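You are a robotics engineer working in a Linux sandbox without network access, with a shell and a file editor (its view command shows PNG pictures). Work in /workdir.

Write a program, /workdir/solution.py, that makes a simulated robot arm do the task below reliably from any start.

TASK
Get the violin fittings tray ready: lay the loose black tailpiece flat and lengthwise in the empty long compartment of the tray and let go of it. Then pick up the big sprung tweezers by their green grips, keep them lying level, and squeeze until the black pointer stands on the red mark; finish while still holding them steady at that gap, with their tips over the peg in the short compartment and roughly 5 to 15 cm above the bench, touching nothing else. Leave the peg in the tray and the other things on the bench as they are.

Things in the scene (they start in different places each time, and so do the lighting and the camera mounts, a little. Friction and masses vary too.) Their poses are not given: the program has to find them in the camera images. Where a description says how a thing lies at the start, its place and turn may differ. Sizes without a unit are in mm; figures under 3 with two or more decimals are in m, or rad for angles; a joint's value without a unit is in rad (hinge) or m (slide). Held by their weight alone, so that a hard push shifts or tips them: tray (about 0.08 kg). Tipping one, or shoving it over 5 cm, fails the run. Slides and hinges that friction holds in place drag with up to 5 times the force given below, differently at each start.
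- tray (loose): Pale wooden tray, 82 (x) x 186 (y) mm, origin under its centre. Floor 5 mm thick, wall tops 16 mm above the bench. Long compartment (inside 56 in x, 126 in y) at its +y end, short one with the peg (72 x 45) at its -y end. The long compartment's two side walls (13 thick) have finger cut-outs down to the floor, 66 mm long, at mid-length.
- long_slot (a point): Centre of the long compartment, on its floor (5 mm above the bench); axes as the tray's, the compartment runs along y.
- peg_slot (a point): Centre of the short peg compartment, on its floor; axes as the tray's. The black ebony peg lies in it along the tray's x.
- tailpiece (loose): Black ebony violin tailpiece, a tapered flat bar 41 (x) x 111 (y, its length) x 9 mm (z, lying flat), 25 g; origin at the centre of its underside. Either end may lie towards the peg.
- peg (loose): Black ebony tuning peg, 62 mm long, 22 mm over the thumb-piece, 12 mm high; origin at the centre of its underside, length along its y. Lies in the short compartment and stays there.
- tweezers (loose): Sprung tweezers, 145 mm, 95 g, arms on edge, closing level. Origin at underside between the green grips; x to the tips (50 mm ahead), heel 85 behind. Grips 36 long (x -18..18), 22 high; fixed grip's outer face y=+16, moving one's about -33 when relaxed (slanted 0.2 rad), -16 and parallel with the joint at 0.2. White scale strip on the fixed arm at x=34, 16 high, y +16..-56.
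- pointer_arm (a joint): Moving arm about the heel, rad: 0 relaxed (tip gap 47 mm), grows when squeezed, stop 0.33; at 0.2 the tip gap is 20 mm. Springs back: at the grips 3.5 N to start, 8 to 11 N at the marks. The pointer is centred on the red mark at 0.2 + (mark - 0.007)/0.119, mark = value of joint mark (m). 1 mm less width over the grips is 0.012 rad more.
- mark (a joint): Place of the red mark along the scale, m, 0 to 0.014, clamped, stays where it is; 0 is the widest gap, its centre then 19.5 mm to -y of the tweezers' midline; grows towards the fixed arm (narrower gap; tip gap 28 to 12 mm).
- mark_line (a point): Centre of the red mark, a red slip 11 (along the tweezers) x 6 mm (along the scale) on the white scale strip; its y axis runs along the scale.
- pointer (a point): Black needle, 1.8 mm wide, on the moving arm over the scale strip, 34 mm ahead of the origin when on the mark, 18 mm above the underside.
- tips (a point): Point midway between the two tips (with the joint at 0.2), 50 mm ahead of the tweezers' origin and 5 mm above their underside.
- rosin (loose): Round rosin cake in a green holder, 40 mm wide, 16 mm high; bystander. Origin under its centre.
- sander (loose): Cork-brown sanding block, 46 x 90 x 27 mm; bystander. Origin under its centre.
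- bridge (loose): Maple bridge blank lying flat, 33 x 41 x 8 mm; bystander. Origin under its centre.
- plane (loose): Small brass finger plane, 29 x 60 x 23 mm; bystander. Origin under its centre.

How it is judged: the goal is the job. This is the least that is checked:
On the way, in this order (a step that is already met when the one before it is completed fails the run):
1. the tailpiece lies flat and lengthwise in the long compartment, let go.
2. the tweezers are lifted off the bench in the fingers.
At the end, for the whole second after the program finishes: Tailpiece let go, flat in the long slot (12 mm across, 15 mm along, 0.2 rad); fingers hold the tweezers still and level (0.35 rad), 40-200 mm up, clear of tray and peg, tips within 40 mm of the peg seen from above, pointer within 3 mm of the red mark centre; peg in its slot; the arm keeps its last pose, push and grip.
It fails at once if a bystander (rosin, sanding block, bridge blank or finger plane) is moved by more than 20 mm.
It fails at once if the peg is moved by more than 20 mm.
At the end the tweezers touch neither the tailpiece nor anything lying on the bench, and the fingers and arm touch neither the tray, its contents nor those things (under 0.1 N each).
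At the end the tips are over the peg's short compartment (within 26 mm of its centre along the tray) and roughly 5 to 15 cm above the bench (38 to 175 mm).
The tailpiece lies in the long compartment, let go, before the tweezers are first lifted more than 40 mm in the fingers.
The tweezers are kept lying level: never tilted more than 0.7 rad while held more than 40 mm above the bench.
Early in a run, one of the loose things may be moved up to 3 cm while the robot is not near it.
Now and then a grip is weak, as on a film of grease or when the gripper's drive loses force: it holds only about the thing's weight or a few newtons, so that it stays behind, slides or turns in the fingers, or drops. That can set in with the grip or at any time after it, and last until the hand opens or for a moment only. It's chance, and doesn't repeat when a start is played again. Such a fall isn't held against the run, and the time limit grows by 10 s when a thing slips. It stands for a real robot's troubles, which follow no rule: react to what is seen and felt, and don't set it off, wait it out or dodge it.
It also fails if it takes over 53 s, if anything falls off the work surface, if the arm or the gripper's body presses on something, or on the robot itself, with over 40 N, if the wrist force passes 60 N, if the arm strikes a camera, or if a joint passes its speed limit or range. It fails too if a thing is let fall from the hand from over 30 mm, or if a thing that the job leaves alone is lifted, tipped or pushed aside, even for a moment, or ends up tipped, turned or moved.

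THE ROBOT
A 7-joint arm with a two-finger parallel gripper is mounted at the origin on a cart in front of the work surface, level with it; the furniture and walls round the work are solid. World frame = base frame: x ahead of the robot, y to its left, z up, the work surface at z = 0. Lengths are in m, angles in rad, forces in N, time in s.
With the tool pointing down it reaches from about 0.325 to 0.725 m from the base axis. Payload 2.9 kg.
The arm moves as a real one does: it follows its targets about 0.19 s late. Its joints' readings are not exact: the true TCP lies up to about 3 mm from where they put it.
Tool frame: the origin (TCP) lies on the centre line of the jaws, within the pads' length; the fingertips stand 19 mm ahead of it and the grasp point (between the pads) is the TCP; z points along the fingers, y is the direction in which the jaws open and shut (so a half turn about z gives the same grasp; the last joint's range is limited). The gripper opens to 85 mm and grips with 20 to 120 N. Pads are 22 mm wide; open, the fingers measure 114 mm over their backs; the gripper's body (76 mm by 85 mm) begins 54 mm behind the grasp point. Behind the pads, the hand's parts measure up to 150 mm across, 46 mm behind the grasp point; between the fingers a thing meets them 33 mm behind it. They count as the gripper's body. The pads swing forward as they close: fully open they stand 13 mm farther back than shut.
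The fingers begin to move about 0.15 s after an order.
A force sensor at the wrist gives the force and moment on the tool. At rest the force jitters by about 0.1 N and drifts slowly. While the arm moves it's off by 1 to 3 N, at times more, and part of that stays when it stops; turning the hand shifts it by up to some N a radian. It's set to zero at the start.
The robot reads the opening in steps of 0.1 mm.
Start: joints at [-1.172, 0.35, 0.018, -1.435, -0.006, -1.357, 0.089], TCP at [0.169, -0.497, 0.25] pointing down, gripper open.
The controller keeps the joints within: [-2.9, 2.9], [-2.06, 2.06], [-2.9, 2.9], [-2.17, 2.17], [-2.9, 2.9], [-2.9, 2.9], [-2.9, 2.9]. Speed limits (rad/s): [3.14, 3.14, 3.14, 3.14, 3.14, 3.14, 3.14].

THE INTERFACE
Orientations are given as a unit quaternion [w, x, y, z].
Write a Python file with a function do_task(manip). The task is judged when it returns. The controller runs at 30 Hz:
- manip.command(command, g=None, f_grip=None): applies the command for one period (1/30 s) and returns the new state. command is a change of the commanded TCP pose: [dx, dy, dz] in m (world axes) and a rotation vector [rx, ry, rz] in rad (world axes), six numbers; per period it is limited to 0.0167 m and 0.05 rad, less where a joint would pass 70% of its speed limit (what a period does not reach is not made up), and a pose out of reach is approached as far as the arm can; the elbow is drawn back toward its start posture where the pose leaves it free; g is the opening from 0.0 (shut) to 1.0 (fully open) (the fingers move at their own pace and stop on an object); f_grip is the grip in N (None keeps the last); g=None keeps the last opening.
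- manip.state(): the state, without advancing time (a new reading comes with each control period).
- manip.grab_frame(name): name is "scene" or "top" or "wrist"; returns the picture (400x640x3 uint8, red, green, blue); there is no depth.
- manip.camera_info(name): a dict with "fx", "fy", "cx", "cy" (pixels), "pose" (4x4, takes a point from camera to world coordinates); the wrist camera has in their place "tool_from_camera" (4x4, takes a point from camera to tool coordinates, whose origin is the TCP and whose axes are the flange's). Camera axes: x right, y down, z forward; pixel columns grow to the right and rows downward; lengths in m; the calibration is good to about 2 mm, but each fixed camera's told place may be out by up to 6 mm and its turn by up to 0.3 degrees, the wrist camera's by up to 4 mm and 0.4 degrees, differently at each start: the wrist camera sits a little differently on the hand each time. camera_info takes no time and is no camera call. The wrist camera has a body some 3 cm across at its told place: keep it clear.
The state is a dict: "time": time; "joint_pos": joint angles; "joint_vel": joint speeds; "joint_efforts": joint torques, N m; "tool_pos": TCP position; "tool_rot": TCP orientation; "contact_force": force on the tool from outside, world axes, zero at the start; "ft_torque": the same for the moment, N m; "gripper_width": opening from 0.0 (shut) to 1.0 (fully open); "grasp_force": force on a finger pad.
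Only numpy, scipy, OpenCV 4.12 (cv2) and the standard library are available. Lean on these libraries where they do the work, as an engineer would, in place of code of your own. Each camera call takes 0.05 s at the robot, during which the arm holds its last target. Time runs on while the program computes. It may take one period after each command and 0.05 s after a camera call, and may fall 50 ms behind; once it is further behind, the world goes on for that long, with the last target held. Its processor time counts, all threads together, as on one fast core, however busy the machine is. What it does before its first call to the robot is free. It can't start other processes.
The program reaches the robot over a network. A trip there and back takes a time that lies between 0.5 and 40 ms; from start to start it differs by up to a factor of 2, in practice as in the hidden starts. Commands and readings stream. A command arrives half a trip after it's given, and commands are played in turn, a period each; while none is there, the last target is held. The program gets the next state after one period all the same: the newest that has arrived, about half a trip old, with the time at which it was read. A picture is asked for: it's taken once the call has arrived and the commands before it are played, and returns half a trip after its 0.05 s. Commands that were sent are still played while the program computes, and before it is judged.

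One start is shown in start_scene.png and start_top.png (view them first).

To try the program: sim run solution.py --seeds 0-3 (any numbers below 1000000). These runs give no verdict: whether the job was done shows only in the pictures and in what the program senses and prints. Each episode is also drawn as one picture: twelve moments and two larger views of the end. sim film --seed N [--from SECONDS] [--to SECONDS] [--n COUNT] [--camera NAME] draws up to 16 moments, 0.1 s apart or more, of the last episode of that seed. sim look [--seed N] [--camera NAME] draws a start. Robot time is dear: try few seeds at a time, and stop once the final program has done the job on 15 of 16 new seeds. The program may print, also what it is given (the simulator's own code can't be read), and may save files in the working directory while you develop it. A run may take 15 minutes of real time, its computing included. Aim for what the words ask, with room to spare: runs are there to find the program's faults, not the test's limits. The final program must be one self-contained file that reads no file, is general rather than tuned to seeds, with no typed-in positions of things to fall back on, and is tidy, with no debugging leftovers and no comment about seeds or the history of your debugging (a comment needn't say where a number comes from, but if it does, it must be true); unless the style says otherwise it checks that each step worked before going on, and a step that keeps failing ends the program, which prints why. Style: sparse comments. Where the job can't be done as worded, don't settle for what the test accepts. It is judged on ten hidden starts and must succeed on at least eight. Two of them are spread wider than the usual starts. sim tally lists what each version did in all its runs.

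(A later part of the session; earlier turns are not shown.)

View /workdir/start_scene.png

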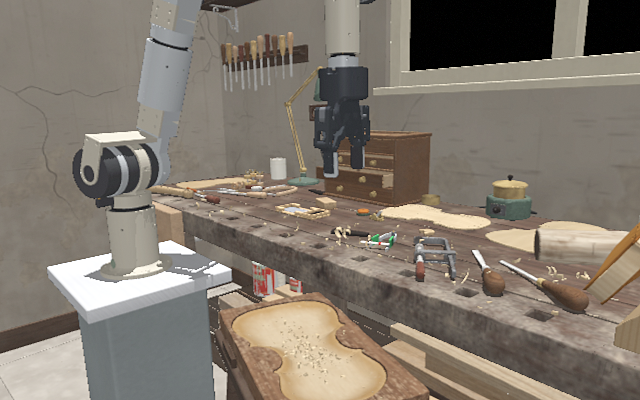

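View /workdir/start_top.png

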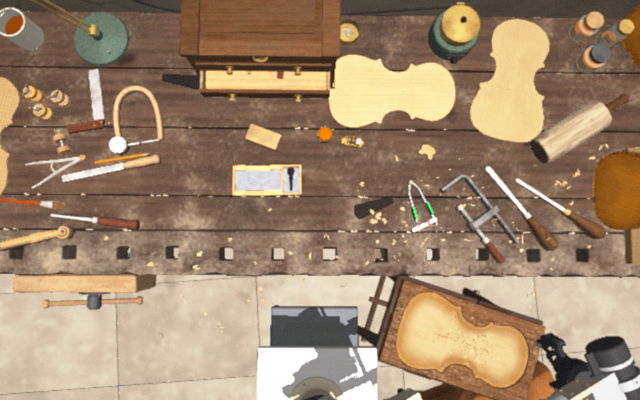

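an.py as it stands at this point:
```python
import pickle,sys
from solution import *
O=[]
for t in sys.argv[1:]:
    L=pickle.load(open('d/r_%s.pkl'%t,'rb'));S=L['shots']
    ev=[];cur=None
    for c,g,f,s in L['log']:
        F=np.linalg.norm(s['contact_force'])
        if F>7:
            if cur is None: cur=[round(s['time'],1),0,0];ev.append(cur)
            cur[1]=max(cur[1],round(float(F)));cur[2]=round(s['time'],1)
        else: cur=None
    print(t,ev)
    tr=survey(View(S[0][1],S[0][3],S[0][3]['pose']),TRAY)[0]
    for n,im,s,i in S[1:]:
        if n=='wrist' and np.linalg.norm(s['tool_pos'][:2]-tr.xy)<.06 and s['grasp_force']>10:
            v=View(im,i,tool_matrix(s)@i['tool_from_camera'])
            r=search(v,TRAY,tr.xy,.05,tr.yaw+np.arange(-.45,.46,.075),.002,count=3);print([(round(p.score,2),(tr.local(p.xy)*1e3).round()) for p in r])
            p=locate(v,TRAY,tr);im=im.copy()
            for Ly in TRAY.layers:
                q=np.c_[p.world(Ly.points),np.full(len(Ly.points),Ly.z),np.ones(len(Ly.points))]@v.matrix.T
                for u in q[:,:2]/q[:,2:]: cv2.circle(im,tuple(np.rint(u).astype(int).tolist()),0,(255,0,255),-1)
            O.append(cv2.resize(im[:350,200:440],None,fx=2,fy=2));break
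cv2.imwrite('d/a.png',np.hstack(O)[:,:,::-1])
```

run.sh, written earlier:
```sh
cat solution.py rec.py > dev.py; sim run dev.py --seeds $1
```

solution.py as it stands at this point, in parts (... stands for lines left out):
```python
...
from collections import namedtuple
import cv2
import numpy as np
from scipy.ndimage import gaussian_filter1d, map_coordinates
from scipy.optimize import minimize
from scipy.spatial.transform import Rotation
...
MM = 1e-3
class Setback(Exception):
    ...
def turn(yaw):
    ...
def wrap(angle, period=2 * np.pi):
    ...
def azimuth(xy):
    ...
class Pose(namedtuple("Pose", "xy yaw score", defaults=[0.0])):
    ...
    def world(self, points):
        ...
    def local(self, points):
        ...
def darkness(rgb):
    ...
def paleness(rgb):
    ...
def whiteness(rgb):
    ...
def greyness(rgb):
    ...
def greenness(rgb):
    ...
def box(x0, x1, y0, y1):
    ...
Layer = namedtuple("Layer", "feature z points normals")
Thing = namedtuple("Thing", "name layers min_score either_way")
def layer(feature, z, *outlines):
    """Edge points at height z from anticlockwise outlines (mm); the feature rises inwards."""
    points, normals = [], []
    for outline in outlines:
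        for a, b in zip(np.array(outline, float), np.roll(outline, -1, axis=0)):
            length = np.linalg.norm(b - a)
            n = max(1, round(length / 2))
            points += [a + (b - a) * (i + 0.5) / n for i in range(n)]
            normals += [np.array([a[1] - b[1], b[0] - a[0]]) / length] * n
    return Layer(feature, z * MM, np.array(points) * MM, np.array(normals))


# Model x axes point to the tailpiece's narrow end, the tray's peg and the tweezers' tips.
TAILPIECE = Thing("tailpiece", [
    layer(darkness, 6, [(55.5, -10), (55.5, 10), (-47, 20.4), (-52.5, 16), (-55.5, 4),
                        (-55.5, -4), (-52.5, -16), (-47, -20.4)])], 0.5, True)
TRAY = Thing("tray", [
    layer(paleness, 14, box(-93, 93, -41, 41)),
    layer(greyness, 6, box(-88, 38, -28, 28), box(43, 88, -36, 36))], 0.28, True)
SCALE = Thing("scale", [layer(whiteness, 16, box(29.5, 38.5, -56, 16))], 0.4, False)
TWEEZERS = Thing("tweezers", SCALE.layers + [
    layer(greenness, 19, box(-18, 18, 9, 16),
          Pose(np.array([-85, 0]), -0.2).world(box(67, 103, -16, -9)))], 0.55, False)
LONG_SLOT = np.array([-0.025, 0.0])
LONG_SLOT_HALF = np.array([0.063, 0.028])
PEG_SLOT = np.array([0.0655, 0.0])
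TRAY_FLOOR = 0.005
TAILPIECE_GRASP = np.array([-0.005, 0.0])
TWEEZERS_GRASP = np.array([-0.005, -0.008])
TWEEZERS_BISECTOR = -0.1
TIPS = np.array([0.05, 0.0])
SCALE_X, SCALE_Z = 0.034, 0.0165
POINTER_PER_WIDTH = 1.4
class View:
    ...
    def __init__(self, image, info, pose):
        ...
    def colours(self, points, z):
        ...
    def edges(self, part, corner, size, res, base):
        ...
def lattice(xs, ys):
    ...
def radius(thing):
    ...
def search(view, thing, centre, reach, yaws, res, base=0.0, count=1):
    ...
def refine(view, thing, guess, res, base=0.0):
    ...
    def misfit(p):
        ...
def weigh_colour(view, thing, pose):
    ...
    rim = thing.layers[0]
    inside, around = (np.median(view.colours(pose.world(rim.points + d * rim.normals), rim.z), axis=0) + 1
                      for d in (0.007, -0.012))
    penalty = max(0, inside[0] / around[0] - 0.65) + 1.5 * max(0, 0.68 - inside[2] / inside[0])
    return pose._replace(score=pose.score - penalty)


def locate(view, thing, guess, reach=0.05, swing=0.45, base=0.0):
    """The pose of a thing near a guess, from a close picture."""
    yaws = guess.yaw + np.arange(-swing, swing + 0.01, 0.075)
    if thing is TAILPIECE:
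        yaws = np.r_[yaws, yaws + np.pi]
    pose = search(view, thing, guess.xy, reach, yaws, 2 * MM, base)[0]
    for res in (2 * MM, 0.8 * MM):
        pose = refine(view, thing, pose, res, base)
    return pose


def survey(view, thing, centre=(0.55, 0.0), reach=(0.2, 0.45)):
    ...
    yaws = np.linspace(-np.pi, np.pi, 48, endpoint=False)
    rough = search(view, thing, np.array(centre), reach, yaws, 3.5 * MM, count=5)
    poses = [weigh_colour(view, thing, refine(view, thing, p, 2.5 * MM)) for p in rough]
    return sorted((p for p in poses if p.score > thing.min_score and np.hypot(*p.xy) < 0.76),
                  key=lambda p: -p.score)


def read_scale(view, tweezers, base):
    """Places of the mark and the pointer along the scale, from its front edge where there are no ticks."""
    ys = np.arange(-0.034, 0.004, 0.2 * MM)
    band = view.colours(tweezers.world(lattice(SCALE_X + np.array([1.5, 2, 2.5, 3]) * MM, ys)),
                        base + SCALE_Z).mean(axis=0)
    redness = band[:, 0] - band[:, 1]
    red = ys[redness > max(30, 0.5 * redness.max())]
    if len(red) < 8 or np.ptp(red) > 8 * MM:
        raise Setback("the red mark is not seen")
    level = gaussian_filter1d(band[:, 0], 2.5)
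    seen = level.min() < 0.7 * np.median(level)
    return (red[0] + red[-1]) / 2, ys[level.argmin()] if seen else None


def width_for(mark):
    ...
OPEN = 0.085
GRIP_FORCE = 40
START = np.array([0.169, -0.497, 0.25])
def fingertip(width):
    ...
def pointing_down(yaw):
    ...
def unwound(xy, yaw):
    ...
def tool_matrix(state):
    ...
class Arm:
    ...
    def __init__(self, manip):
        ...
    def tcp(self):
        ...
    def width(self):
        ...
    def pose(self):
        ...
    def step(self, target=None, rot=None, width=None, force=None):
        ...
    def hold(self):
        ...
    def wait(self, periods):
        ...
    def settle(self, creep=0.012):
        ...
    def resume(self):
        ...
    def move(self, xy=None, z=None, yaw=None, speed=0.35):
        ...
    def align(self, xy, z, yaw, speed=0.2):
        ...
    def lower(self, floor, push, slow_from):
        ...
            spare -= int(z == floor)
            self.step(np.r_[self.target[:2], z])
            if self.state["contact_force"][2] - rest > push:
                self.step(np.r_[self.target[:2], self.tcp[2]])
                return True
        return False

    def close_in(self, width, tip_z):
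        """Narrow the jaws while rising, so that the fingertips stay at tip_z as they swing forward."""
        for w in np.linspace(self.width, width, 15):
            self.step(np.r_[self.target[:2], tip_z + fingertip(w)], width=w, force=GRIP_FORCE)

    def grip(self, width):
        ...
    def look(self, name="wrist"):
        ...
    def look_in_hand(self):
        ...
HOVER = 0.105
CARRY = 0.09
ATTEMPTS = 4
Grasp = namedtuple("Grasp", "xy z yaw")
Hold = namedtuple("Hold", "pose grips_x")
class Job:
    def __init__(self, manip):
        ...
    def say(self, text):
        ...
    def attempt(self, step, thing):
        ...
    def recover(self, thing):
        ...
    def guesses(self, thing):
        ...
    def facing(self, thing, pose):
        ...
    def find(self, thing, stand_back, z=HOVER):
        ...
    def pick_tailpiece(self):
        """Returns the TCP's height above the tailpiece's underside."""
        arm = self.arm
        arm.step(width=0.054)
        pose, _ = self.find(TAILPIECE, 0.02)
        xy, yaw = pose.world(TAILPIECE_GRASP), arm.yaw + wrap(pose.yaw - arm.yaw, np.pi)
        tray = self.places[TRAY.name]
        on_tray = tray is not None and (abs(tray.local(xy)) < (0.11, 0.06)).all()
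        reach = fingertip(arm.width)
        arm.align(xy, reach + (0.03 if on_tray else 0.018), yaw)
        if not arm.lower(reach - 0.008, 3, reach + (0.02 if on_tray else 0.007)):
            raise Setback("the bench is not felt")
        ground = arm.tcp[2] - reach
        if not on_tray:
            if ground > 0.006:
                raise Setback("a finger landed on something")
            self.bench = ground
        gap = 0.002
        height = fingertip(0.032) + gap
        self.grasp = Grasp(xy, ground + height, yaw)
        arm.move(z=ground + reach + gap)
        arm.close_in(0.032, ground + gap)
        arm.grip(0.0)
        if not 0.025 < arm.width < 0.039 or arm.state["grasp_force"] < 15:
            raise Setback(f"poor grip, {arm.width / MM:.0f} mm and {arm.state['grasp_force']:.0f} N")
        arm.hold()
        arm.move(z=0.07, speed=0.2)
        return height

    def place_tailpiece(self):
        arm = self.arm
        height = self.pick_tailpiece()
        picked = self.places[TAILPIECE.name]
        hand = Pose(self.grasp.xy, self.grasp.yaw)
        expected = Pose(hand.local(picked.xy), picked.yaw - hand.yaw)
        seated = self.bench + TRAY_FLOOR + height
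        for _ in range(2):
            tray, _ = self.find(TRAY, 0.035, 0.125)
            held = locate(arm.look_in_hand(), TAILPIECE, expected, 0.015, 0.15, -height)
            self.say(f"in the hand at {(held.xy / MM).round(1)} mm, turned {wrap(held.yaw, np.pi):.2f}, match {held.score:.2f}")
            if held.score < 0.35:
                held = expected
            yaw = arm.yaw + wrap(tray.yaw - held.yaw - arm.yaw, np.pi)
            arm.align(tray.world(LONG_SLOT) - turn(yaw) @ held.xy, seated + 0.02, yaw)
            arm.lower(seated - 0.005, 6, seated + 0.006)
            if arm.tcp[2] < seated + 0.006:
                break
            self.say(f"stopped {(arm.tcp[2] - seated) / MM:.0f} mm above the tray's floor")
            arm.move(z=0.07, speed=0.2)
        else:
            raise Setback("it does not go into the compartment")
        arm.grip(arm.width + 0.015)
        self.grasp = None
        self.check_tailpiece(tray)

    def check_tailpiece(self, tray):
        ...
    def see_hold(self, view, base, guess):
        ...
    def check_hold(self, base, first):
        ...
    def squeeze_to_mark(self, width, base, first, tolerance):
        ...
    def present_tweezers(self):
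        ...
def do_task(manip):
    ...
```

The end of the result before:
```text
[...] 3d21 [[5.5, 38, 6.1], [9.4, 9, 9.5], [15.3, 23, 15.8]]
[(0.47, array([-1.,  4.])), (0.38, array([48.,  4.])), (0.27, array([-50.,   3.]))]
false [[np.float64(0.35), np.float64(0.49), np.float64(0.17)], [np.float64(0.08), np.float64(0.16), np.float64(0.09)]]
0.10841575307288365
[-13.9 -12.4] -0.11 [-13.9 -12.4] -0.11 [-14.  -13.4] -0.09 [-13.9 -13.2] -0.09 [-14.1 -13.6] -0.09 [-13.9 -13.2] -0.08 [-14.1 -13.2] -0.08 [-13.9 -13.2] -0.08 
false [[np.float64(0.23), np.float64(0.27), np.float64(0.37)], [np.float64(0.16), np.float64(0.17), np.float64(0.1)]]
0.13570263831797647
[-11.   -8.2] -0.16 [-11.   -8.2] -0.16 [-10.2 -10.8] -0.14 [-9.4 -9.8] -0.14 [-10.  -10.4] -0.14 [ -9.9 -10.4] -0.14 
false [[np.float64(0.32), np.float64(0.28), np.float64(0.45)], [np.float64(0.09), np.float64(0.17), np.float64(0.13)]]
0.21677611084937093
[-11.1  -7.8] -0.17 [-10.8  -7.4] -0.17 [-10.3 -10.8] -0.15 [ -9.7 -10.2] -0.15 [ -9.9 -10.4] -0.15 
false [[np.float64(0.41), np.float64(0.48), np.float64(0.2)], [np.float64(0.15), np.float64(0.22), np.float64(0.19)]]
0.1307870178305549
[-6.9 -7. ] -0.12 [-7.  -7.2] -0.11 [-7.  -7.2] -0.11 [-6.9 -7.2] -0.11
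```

```bash
cd /workdir; sed -i 's/(-47, -20.4)\])\], 0.5, True)/(-47, -20.4)])], 0.55, True)/; s/guess, reach=0.05, swing/guess, reach=0.042, swing/' solution.py; sh run.sh 1,20,22,24,39,40
```

```text
seed 1: ran (24.27 s, 1.06 s of it while the program computed)
  peaks (forces smoothed over 0.04 s; joint_speed as a share of its limit): {'wrist_N': 16.65, 'joint_speed': 0.55}
  printed:
      4.2 s  tailpiece at [ 0.589 -0.022], turned 0.16, match 0.89
      9.6 s  tray at [0.617 0.311], turned -1.29, match 0.48
      9.6 s  in the hand at [4.8 2.6] mm, turned -0.01, match 0.51
     12.9 s  tailpiece laid in, [0.2 1.7] mm off centre, match 0.93, tray 0.67
     15.2 s  tweezers at [ 0.531 -0.197], turned -1.80, match 0.81
     18.3 s  shift 0.1 mm, pointer -1.3 mm, match 0.79, grip 33.3 mm 8.7 N
     18.7 s  shift 0.3 mm, pointer +0.1 mm, match 0.79, grip 32.5 mm 9.4 N
     22.8 s  shift 0.2 mm, pointer +0.1 mm, match 0.81, grip 32.5 mm 9.4 N
     23.0 s  done: tips 7 mm from over the compartment's centre, tray 0.32
    tag 2ab0
seed 20: ran (21.77 s, 1.02 s of it while the program computed)
  peaks (forces smoothed over 0.04 s; joint_speed as a share of its limit): {'wrist_N': 18.41, 'joint_speed': 0.53}
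  printed:
      3.2 s  tailpiece at [ 0.417 -0.197], turned -1.00, match 0.75
      8.4 s  tray at [0.517 0.256], turned -1.54, match 0.52
      8.4 s  in the hand at [7.4 0. ] mm, turned -0.02, match 0.54
     11.8 s  tailpiece laid in, [-1.   1.5] mm off centre, match 0.89, tray 0.77
     15.1 s  tweezers at [0.478 0.023], turned 1.54, match 0.80
     18.3 s  shift 0.1 mm, pointer -1.5 mm, match 0.83, grip 37.4 mm 7.1 N
     18.7 s  shift 0.2 mm, pointer +0.4 mm, match 0.83, grip 36.3 mm 7.4 N
     20.3 s  shift 0.5 mm, pointer +0.3 mm, match 0.75, grip 36.3 mm 7.4 N
     20.5 s  done: tips 2 mm from over the compartment's centre, tray 0.37
    tag 3d43
seed 22: ran (23.59 s, 1.03 s of it while the program computed)
  peaks (forces smoothed over 0.04 s; joint_speed as a share of its limit): {'wrist_N': 23.93, 'joint_speed': 0.47}
  printed:
      3.5 s  tailpiece at [ 0.5   -0.123], turned -2.49, match 0.83
      8.3 s  tray at [0.524 0.231], turned -1.47, match 0.53
      8.3 s  in the hand at [12.1 -0.3] mm, turned 0.01, match 0.46
     11.7 s  tailpiece laid in, [-5.5  3.2] mm off centre, match 0.94, tray 0.64
     13.9 s  tweezers at [ 0.516 -0.226], turned -2.87, match 0.83
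     17.0 s  shift 0.3 mm, pointer -1.2 mm, match 0.84, grip 36.3 mm 7.3 N
     17.4 s  shift 0.1 mm, pointer +0.1 mm, match 0.84, grip 35.5 mm 7.6 N
     22.1 s  shift 0.3 mm, pointer +0.1 mm, match 0.85, grip 35.5 mm 7.6 N
     22.3 s  done: tips 2 mm from over the compartment's centre, tray 0.30
    tag c557
seed 24: ran (23.2 s, 1.02 s of it while the program computed)
  peaks (forces smoothed over 0.04 s; joint_speed as a share of its limit): {'wrist_N': 15.37, 'joint_speed': 0.38}
  printed:
      3.3 s  tailpiece at [ 0.474 -0.174], turned -2.68, match 0.78
      8.9 s  tray at [0.463 0.319], turned -1.56, match 0.33
      8.9 s  in the hand at [-5.4 -0.2] mm, turned 0.12, match 0.37
     12.6 s  tailpiece laid in, [ 1.4 -2.7] mm off centre, match 0.94, tray 0.64
     15.3 s  tweezers at [0.624 0.019], turned -0.85, match 0.84
     18.4 s  shift 0.4 mm, pointer -0.3 mm, match 0.86, grip 33.8 mm 8.7 N
     21.7 s  shift 0.1 mm, pointer -0.2 mm, match 0.86, grip 33.8 mm 8.7 N
     21.9 s  done: tips 2 mm from over the compartment's centre, tray 0.29
    tag f3a1
seed 39: ran (22.75 s, 1.0 s of it while the program computed)
  peaks (forces smoothed over 0.04 s; joint_speed as a share of its limit): {'wrist_N': 18.57, 'joint_speed': 0.51}
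  printed:
      3.4 s  tailpiece at [ 0.413 -0.167], turned 2.86, match 0.86
      8.7 s  tray at [0.532 0.262], turned -1.68, match 0.52
      8.7 s  in the hand at [-3.7 -1.4] mm, turned -0.01, match 0.53
     12.0 s  tailpiece laid in, [0.9 2. ] mm off centre, match 0.96, tray 0.76
     14.1 s  tweezers at [ 0.621 -0.146], turned -2.43, match 0.86
     17.1 s  shift 0.0 mm, pointer -0.7 mm, match 0.86, grip 27.6 mm 12.1 N
     21.3 s  shift 0.5 mm, pointer -0.9 mm, match 0.84, grip 27.6 mm 12.1 N
     21.4 s  done: tips 4 mm from over the compartment's centre, tray 0.41
    tag 8702
seed 40: ran (22.93 s, 1.06 s of it while the program computed)
  peaks (forces smoothed over 0.04 s; joint_speed as a share of its limit): {'wrist_N': 21.52, 'joint_speed': 0.4}
  printed:
      3.1 s  tailpiece at [ 0.433 -0.246], turned 1.24, match 0.88
      8.4 s  tray at [0.479 0.237], turned -1.83, match 0.49
      8.4 s  in the hand at [-5.5  2.9] mm, turned -0.01, match 0.59
     11.9 s  tailpiece laid in, [1.3 4.7] mm off centre, match 0.91, tray 0.62
     13.8 s  tweezers at [ 0.482 -0.115], turned -3.07, match 0.75
     16.9 s  shift 0.3 mm, pointer +0.1 mm, match 0.83, grip 29.6 mm 10.6 N
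     21.5 s  shift 0.5 mm, pointer +0.1 mm, match 0.85, grip 29.6 mm 10.6 N
     21.6 s  done: tips 7 mm from over the compartment's centre, tray 0.29
    tag 3d34
seed 1 drawn, picture: /workdir/pics/film_13_1.png
seed 20 drawn, picture: /workdir/pics/film_13_20.png
seed 22 drawn, picture: /workdir/pics/film_13_22.png
seed 24 drawn, picture: /workdir/pics/film_13_24.png
seed 39 drawn, picture: /workdir/pics/film_13_39.png
seed 40 drawn, picture: /workdir/pics/film_13_40.png
6 run
```

```bash
cd /workdir; python3 -c "
import pickle,cv2,numpy as np
I=[]
for t in ('c557','f3a1','3d34','3d43'):
    S=pickle.load(open('d/r_%s.pkl'%t,'rb'))['shots']
    I.append(np.hstack([S[k][1][:,160:480] for k in (1,2,4,5,6,-1)]))
cv2.imwrite('d/a.png',np.vstack(I)[:,:,::-1])
"; python3 an.py c557 f3a1 3d34 2ab0 >d/o; cat d/o; cp d/a.png d/b.png;python3 -c "
import pickle,cv2,numpy as np
I=[]
for t in ('c557','f3a1','3d34','3d43'):
    S=pickle.load(open('d/r_%s.pkl'%t,'rb'))['shots']
    I.append(np.hstack([S[k][1][:,160:480] for k in (1,2,4,5,6,-1)]))
cv2.imwrite('d/a.png',np.vstack(I)[:,:,::-1])
"
```

View /workdir/d/a.png

```text
c557 [[5.0, 29, 6.3], [10.2, 13, 10.4]]
[(0.6, array([-2.,  0.])), (0.39, array([46., -0.])), (0.24, array([-50.,  -2.]))]
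f3a1 [[5.1, 18, 5.3], [10.9, 13, 11.1]]
[(0.35, array([ 4., -2.])), (0.25, array([-44.,  -2.])), (0.22, array([-26.,  34.]))]
3d34 [[4.8, 26, 6.0], [10.4, 14, 10.5]]
[(0.49, array([-8.,  6.])), (0.34, array([40.,  7.])), (0.16, array([34., 49.]))]
2ab0 [[5.9, 20, 7.1], [11.5, 12, 11.7]]
[(0.5, array([5., 3.])), (0.31, array([53.,  4.])), (0.25, array([-45.,   2.]))]
```

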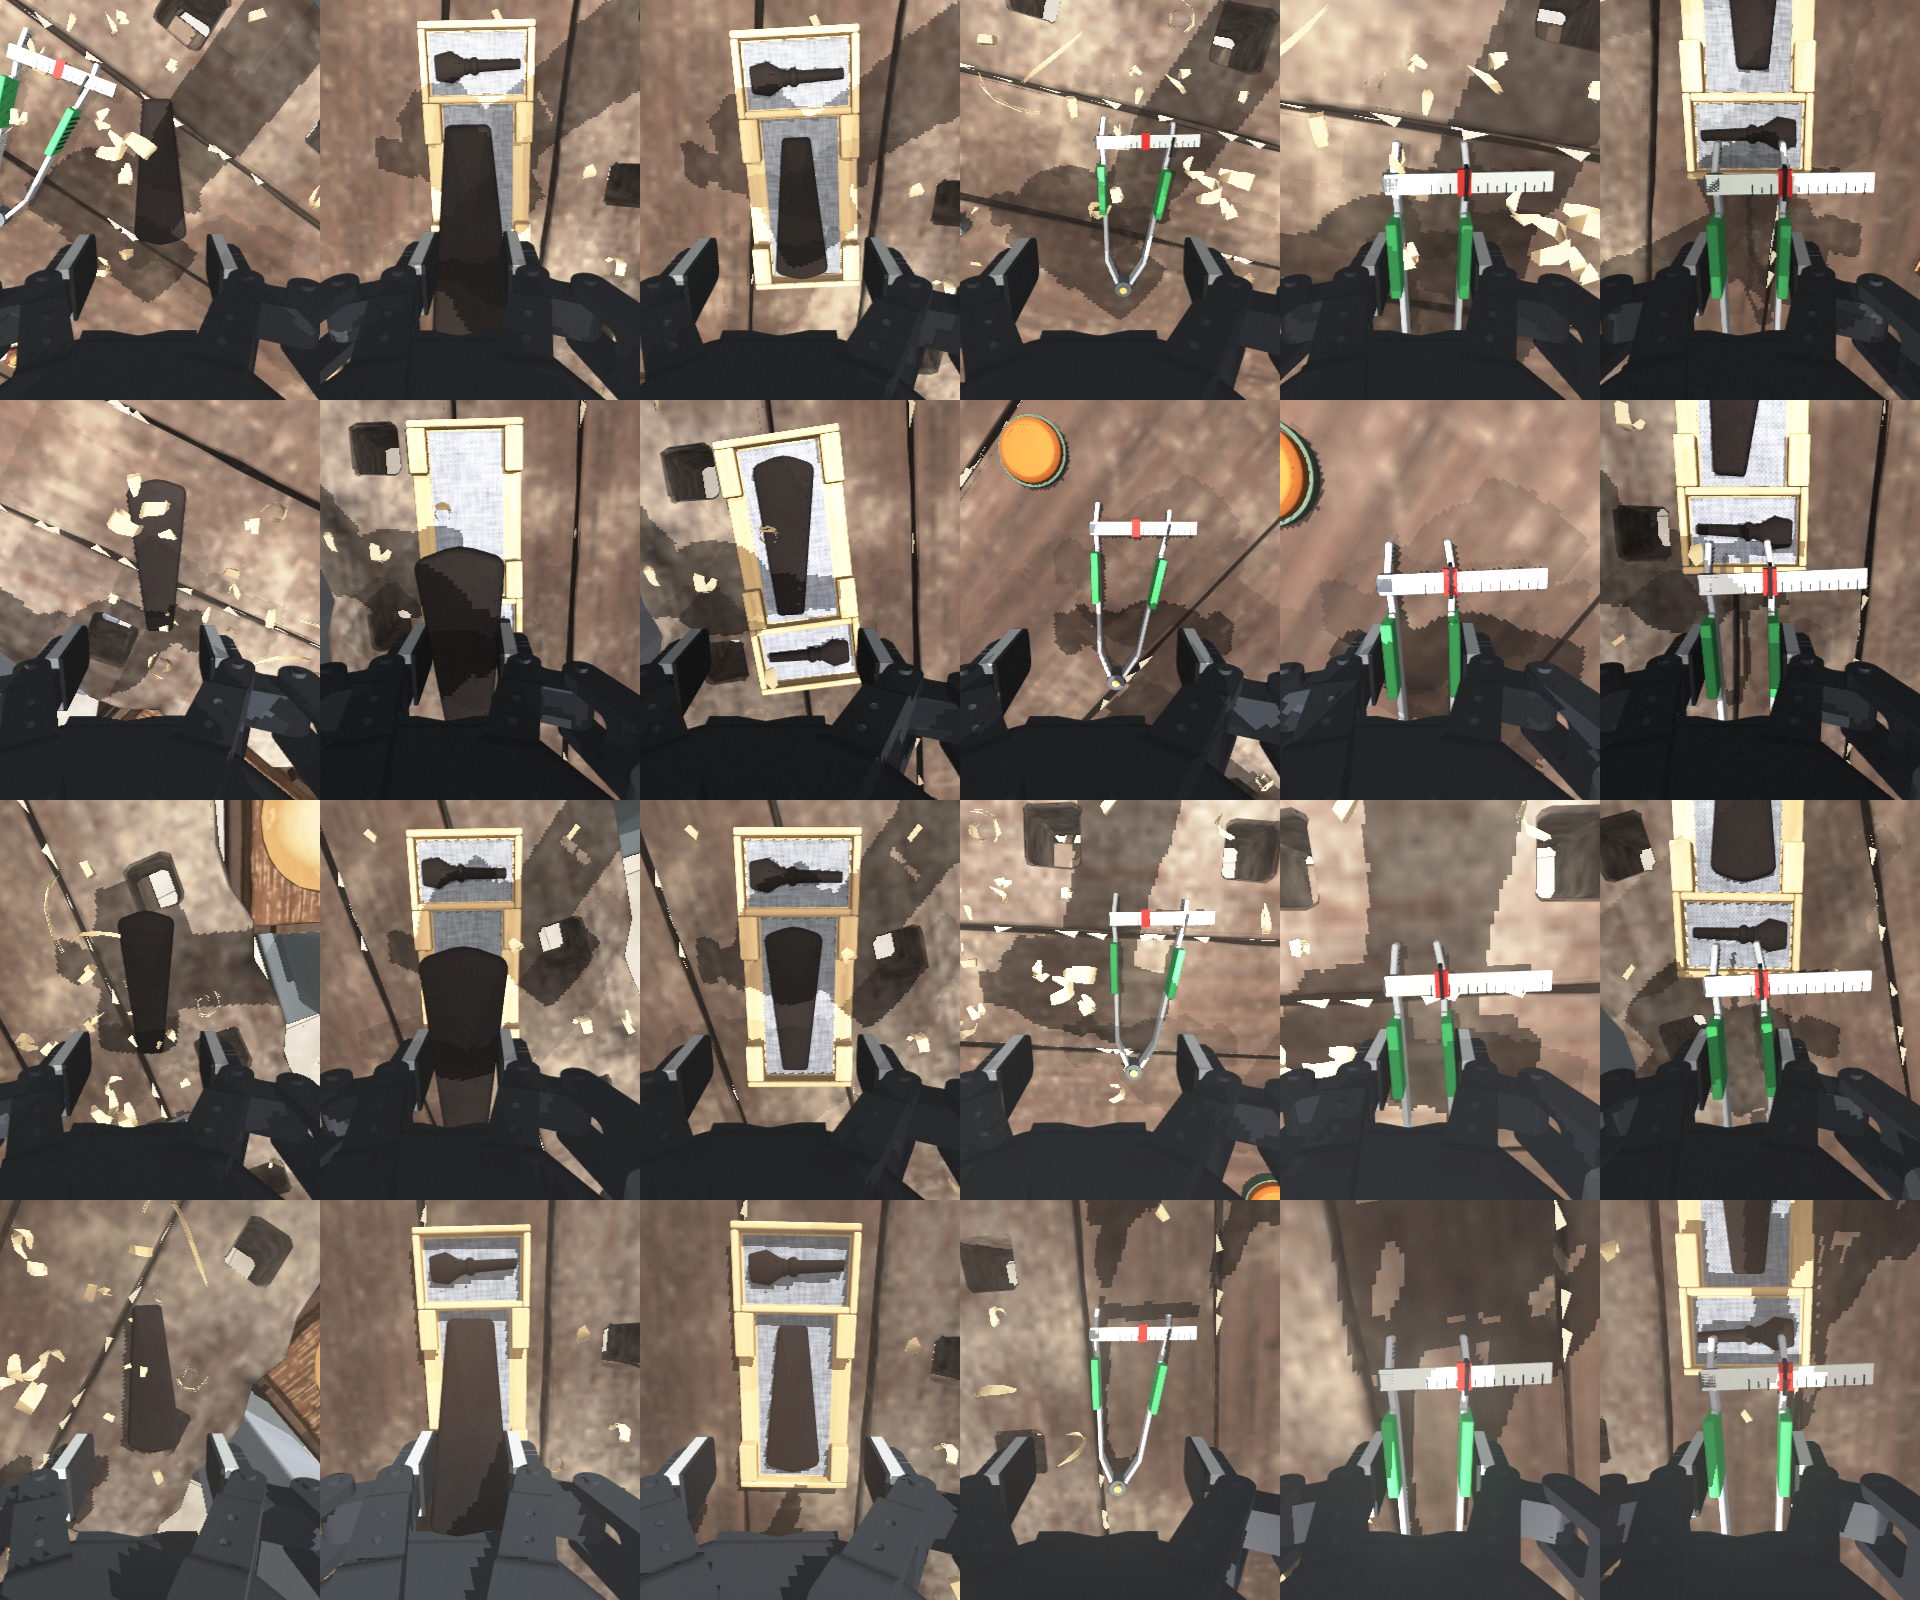

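```bash
cd /workdir; python3 - <<'E'
import pickle
from solution import *
L=pickle.load(open('d/r_c557.pkl','rb'))
for c,g,f,s in L['log']:
    if 4.8<s['time']<6.5: print('%.2f'%s['time'],round(c[2]*1e3,1),(s['tool_pos']*1e3).round(1),s['contact_force'].round(1),round(s['gripper_width']*85,1),round(s['grasp_force'],1))
Ly=TAILPIECE.layers[0];e=abs(Ly.normals[:,0])>.7
T2=Thing('x',[Layer(Ly.feature,Ly.z,np.r_[Ly.points,Ly.points[e],Ly.points[e]],np.r_[Ly.normals,Ly.normals[e],Ly.normals[e]])],0,0)
for t,y in (('c557',0),('f3a1',np.pi),('3d34',np.pi),('3d43',0),('2ab0',0),('8702',np.pi)):
    n,im,s,i=pickle.load(open('d/r_%s.pkl'%t,'rb'))['shots'][3]
    v=View(im,i,np.diag([1,-1,-1,1])@i['tool_from_camera'])
    for T in (TAILPIECE,T2):
      for b in (-.02,-.016):
        p=locate(v,T,Pose(np.array([.005*np.cos(y),0]),y),.015,.15,b);print(t,(p.xy*1e3).round(1),round(wrap(p.yaw,np.pi),2),round(p.score,2),end=' | ')
    print()
E
```

```text
4.81 -0.7 [ 504.  -121.3   18.9] [-0.3  0.8  0.2] 54.0 0.0
4.84 -0.7 [ 504.1 -121.1   18.2] [-0.2  0.8  0.2] 54.0 0.0
4.88 -0.7 [ 504.1 -120.8   17.5] [-0.1  1.1  0.3] 54.0 0.0
4.91 -0.7 [ 504.2 -120.6   16.8] [ 0.1  1.  -0. ] 54.0 0.0
4.94 -0.7 [ 504.3 -120.3   16.1] [ 0.1  1.  -0.1] 54.0 0.0
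4.97 -0.7 [ 504.3 -120.2   15.4] [0.1 0.9 0.2] 54.0 0.0
5.01 -0.7 [ 504.4 -120.    14.7] [0.2 0.6 0.3] 54.0 0.1
5.04 -0.7 [ 504.4 -120.    14.6] [-0.1  2.   7.3] 54.0 3.4
5.08 4.6 [ 504.5 -119.9   14.5] [-1.5  1.3 14.9] 54.0 7.6
5.11 0.1 [ 504.6 -119.8   14.5] [-2.3  0.7 17.7] 54.0 9.0
5.14 0.2 [ 504.7 -119.8   14.5] [-1.8  1.1 17.2] 54.0 8.6
5.17 0.4 [ 504.7 -119.8   14.5] [-1.7  0.9 16.7] 54.0 8.3
5.21 0.5 [ 504.6 -119.8   14.5] [-1.8  1.  17. ] 54.0 8.5
5.24 0.4 [ 504.7 -119.8   14.5] [-1.7  0.8 17.1] 54.0 8.6
5.28 0.2 [ 504.7 -119.8   14.5] [-1.8  0.8 16.9] 54.0 8.5
5.31 0.1 [ 504.6 -119.8   14.5] [-1.7  0.8 17.1] 54.0 8.5
5.34 0.0 [ 504.7 -119.8   14.5] [-1.7  0.9 17.1] 54.0 8.5
5.38 0.3 [ 504.7 -119.7   14.5] [-0.8  0.5 16. ] 54.0 8.0
5.41 0.3 [ 504.6 -119.8   14.5] [-0.4  0.2 15.7] 54.0 7.8
5.44 0.3 [ 504.5 -119.8   14.5] [ 0.   0.6 15.5] 54.0 7.7
5.47 0.3 [ 504.4 -119.9   14.5] [ 0.6  0.3 15.3] 54.0 7.5
5.51 0.3 [ 504.4 -119.8   14.5] [-0.9  2.5 22.1] 53.5 11.6
5.54 0.2 [ 504.  -119.4   14.8] [-2.  2. 22.] 52.1 11.4
5.58 0.2 [ 503.6 -118.8   15.1] [-4.1  1.3 23.2] 50.6 12.2
5.61 0.2 [ 503.6 -118.5   15.4] [-3.4 -0.1 26.1] 49.0 13.4
5.64 0.2 [ 503.5 -118.3   15.7] [-3.8  0.3 20.5] 47.4 10.2
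5.67 0.2 [ 503.2 -117.7   15.9] [-6.5  0.9 20.8] 45.9 10.0
5.71 0.2 [ 503.5 -117.8   16.1] [-6.9  1.1 20.8] 44.3 10.3
5.74 0.2 [ 503.5 -117.7   16.4] [-6.1  2.6 25.8] 42.8 13.4
5.78 0.2 [ 503.5 -117.7   16.6] [-2.6  0.4 26.8] 41.2 13.4
5.81 0.1 [ 503.4 -117.5   16.8] [-2.9 -0.  12.2] 39.6 6.3
5.84 0.0 [ 503.6 -117.7   17. ] [-3.1  2.3 24.4] 38.1 12.4
5.88 0.0 [ 503.5 -117.4   17.2] [-1.3 -1.  20.8] 36.5 10.5
5.91 0.0 [ 503.4 -117.2   17.3] [-3.3  0.5 24. ] 35.0 12.4
5.94 0.0 [ 503.5 -117.3   17.5] [-4.1  2.1 28.4] 33.5 18.4
5.97 0.0 [ 503.4 -117.1   17.7] [-5.   1.7 23.2] 32.2 35.7
6.01 0.0 [ 503.4 -117.1   17.7] [-4.7  1.4 22.6] 32.0 37.7
6.04 0.0 [ 503.5 -117.1   17.7] [-4.5  1.7 22.3] 32.0 37.6
6.08 0.0 [ 503.5 -117.1   17.7] [-4.5  1.4 22.1] 32.0 37.5
6.11 0.0 [ 503.4 -117.1   17.7] [-4.5  1.6 22.3] 32.0 37.6
6.14 0.0 [ 503.4 -117.1   17.7] [-4.6  1.5 22.3] 32.0 37.6
6.17 0.5 [ 503.5 -117.1   17.7] [-4.4  1.7 22.3] 32.0 37.6
6.21 2.1 [ 503.4 -117.1   17.7] [-4.4  1.5 22.3] 32.0 37.5
6.24 4.2 [ 503.5 -117.1   17.7] [-3.7  1.3 20.9] 32.0 37.1
6.28 5.8 [ 503.4 -117.    17.8] [-1.8  0.5 15.4] 31.9 38.7
6.31 6.3 [ 503.3 -116.9   17.9] [-0.3 -0.6  6.1] 31.7 39.7
6.34 6.3 [ 503.1 -116.4   18.1] [ 1.7  2.8 -1.9] 31.6 39.4
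6.38 6.3 [ 501.5 -116.4   19.5] [-0.8 -0.2 -2.2] 31.6 39.4
6.41 6.3 [ 499.7 -116.4   22.6] [-1.2 -0.1 -1.5] 31.6 39.4
6.44 5.8 [ 499.7 -116.7   27.2] [-1.3  0.9 -1.3] 31.6 39.4
6.47 4.2 [ 500.6 -117.2   32.7] [-0.7  1.4 -0.6] 31.6 39.4
c557 [12.  -0.3] 0.01 0.46 | c557 [ 4.1 -0.7] 0.01 0.48 | c557 [12.1  1.1] -0.04 0.37 | c557 [ 4.  -0.7] 0.01 0.47 | 
f3a1 [-5.4 -0.3] 0.12 0.37 | f3a1 [-5.2  1.2] 0.07 0.44 | f3a1 [-5.4 -0.3] 0.12 0.42 | f3a1 [-5.2  1.2] 0.07 0.48 | 
3d34 [-5.5  2.9] -0.02 0.59 | 3d34 [9.6 2.3] -0.01 0.49 | 3d34 [-5.7  2.8] -0.01 0.59 | 3d34 [-5.2  2.7] -0.02 0.51 | 
3d43 [ 7.3 -0. ] -0.02 0.55 | 3d43 [10.7 -0.4] -0.01 0.59 | 3d43 [7.1 0.1] -0.02 0.52 | 3d43 [10.7 -0.3] -0.01 0.59 | 
2ab0 [5.1 2.5] -0.01 0.52 | 2ab0 [6.5 2.1] 0.0 0.53 | 2ab0 [5.1 2.7] -0.01 0.51 | 2ab0 [6.5 2.1] -0.0 0.49 | 
8702 [-3.8 -1.4] -0.01 0.53 | 8702 [-3.1 -1.6] -0.02 0.54 | 8702 [-3.8 -1.4] -0.01 0.54 | 8702 [-3.2 -1.6] -0.01 0.55 |
```

```bash
cd /workdir; python3 - <<'E'
s=open('solution.py').read()
def R(a,b):
    global s
    assert s.count(a)==1,a
    s=s.replace(a,b)
R('''    def close_in(''','''    def ease_off(self):
        """Rise until the contact is gone; joint friction swallows a small single step."""
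        z, track = self.tcp[2], []
        for _ in range(20):
            self.step(np.r_[self.target[:2], min(self.target[2] + MM, z + 0.006)])
            if self.state["contact_force"][2] < 3 and self.target[2] > z + 0.004:
                break

    def close_in('''.replace("z, track = self.tcp[2], []","z = self.tcp[2]"))
R("        arm.move(z=ground + reach + gap)\n","        arm.ease_off()\n")
R('''        arm.grip(0.0)
''','''        arm.grip(0.0)
        hand = arm.pose
''')
R("        return height\n","        return Pose(hand.local(pose.xy), pose.yaw - hand.yaw), height\n")
R('''"""Returns the TCP's height above the tailpiece's underside."""''','''"""Returns the tailpiece's pose in the hand and the TCP's height above its underside."""''')
R('''        height = self.pick_tailpiece()
        picked = self.places[TAILPIECE.name]
        hand = Pose(self.grasp.xy, self.grasp.yaw)
        expected = Pose(hand.local(picked.xy), picked.yaw - hand.yaw)
''','''        expected, height = self.pick_tailpiece()
''')
R('''            held = locate(arm.look_in_hand(), TAILPIECE, expected, 0.015, 0.15, -height)
''','''            held = held_tailpiece(arm.look_in_hand(), expected, -height)
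''')
R('''            if held.score < 0.35:
                held = expected
''','')
R('''def read_scale(''','''def held_tailpiece(view, expected, base):
    """The tailpiece's pose in the hand, from the end that stands out ahead of the dark fingers."""
    rim = TAILPIECE.layers[0]
    ahead = expected.world(rim.points)[:, 0] > 0.016
    keep = np.r_[np.flatnonzero(ahead), np.flatnonzero(ahead & (abs(rim.normals[:, 0]) > 0.7))]
    front = TAILPIECE._replace(layers=[rim._replace(points=rim.points[keep], normals=rim.normals[keep])])
    pose = locate(view, front, expected, 0.015, 0.15, base)
    return pose if pose.score > 0.5 else expected


def read_scale(''')
R("0.28, True)","0.25, True)")
open('solution.py','w').write(s)
E
python3 - <<'E'
import pickle
from solution import *
for t,y in (('c557',0),('f3a1',np.pi),('3d34',np.pi),('3d43',0),('2ab0',0),('8702',np.pi),('c260',np.pi),('e1b0',np.pi),('3d21',np.pi)):
    n,im,s,i=pickle.load(open('d/r_%s.pkl'%t,'rb'))['shots'][3]
    v=View(im,i,np.diag([1,-1,-1,1])@i['tool_from_camera'])
    for b in (-.022,-.019,-.016):
        p=held_tailpiece(v,Pose(np.array([.005*np.cos(y),0]),y),b);print(t,(p.xy*1e3).round(1),round(wrap(p.yaw,np.pi),2),round(p.score,2),end=' | ')
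    print()
E
```

```text
c557 [ 4.1 -0.3] 0.01 0.96 | c557 [ 4.1 -0.5] 0.01 0.96 | c557 [ 4.2 -0.7] 0.01 0.95 | 
f3a1 [-5.9  3.1] 0.03 0.9 | f3a1 [-5.6  1.6] 0.06 0.92 | f3a1 [-5.1  1.1] 0.07 0.91 | 
3d34 [-6.  2.] 0.02 0.95 | 3d34 [-5.7  1.3] 0.03 0.94 | 3d34 [-5.4  1.2] 0.02 0.91 | 
3d43 [10.8 -0.5] 0.0 0.9 | 3d43 [10.7 -0.7] 0.0 0.89 | 3d43 [10.6 -1.3] 0.02 0.88 | 
2ab0 [5.4 2.4] -0.0 0.89 | 2ab0 [5.3 2.2] 0.0 0.9 | 2ab0 [5.4 2.1] 0.0 0.9 | 
8702 [-3.8 -1.5] -0.0 0.91 | 8702 [-3.7 -2.3] 0.01 0.94 | 8702 [-3.3 -1.6] -0.02 0.94 | 
c260 [-5.7 -0.6] -0.0 0.92 | c260 [-5.3 -0.7] -0.0 0.94 | c260 [-5.2 -0.8] -0.01 0.94 | 
e1b0 [-5.8  0.5] -0.02 0.85 | e1b0 [-5.5  0. ] -0.01 0.9 | e1b0 [-5.2 -0.3] -0.01 0.91 | 
3d21 [-6.  -0.1] -0.01 0.95 | 3d21 [-5.7 -0.5] -0.0 0.95 | 3d21 [-5.3  0. ] -0.02 0.92 |
```

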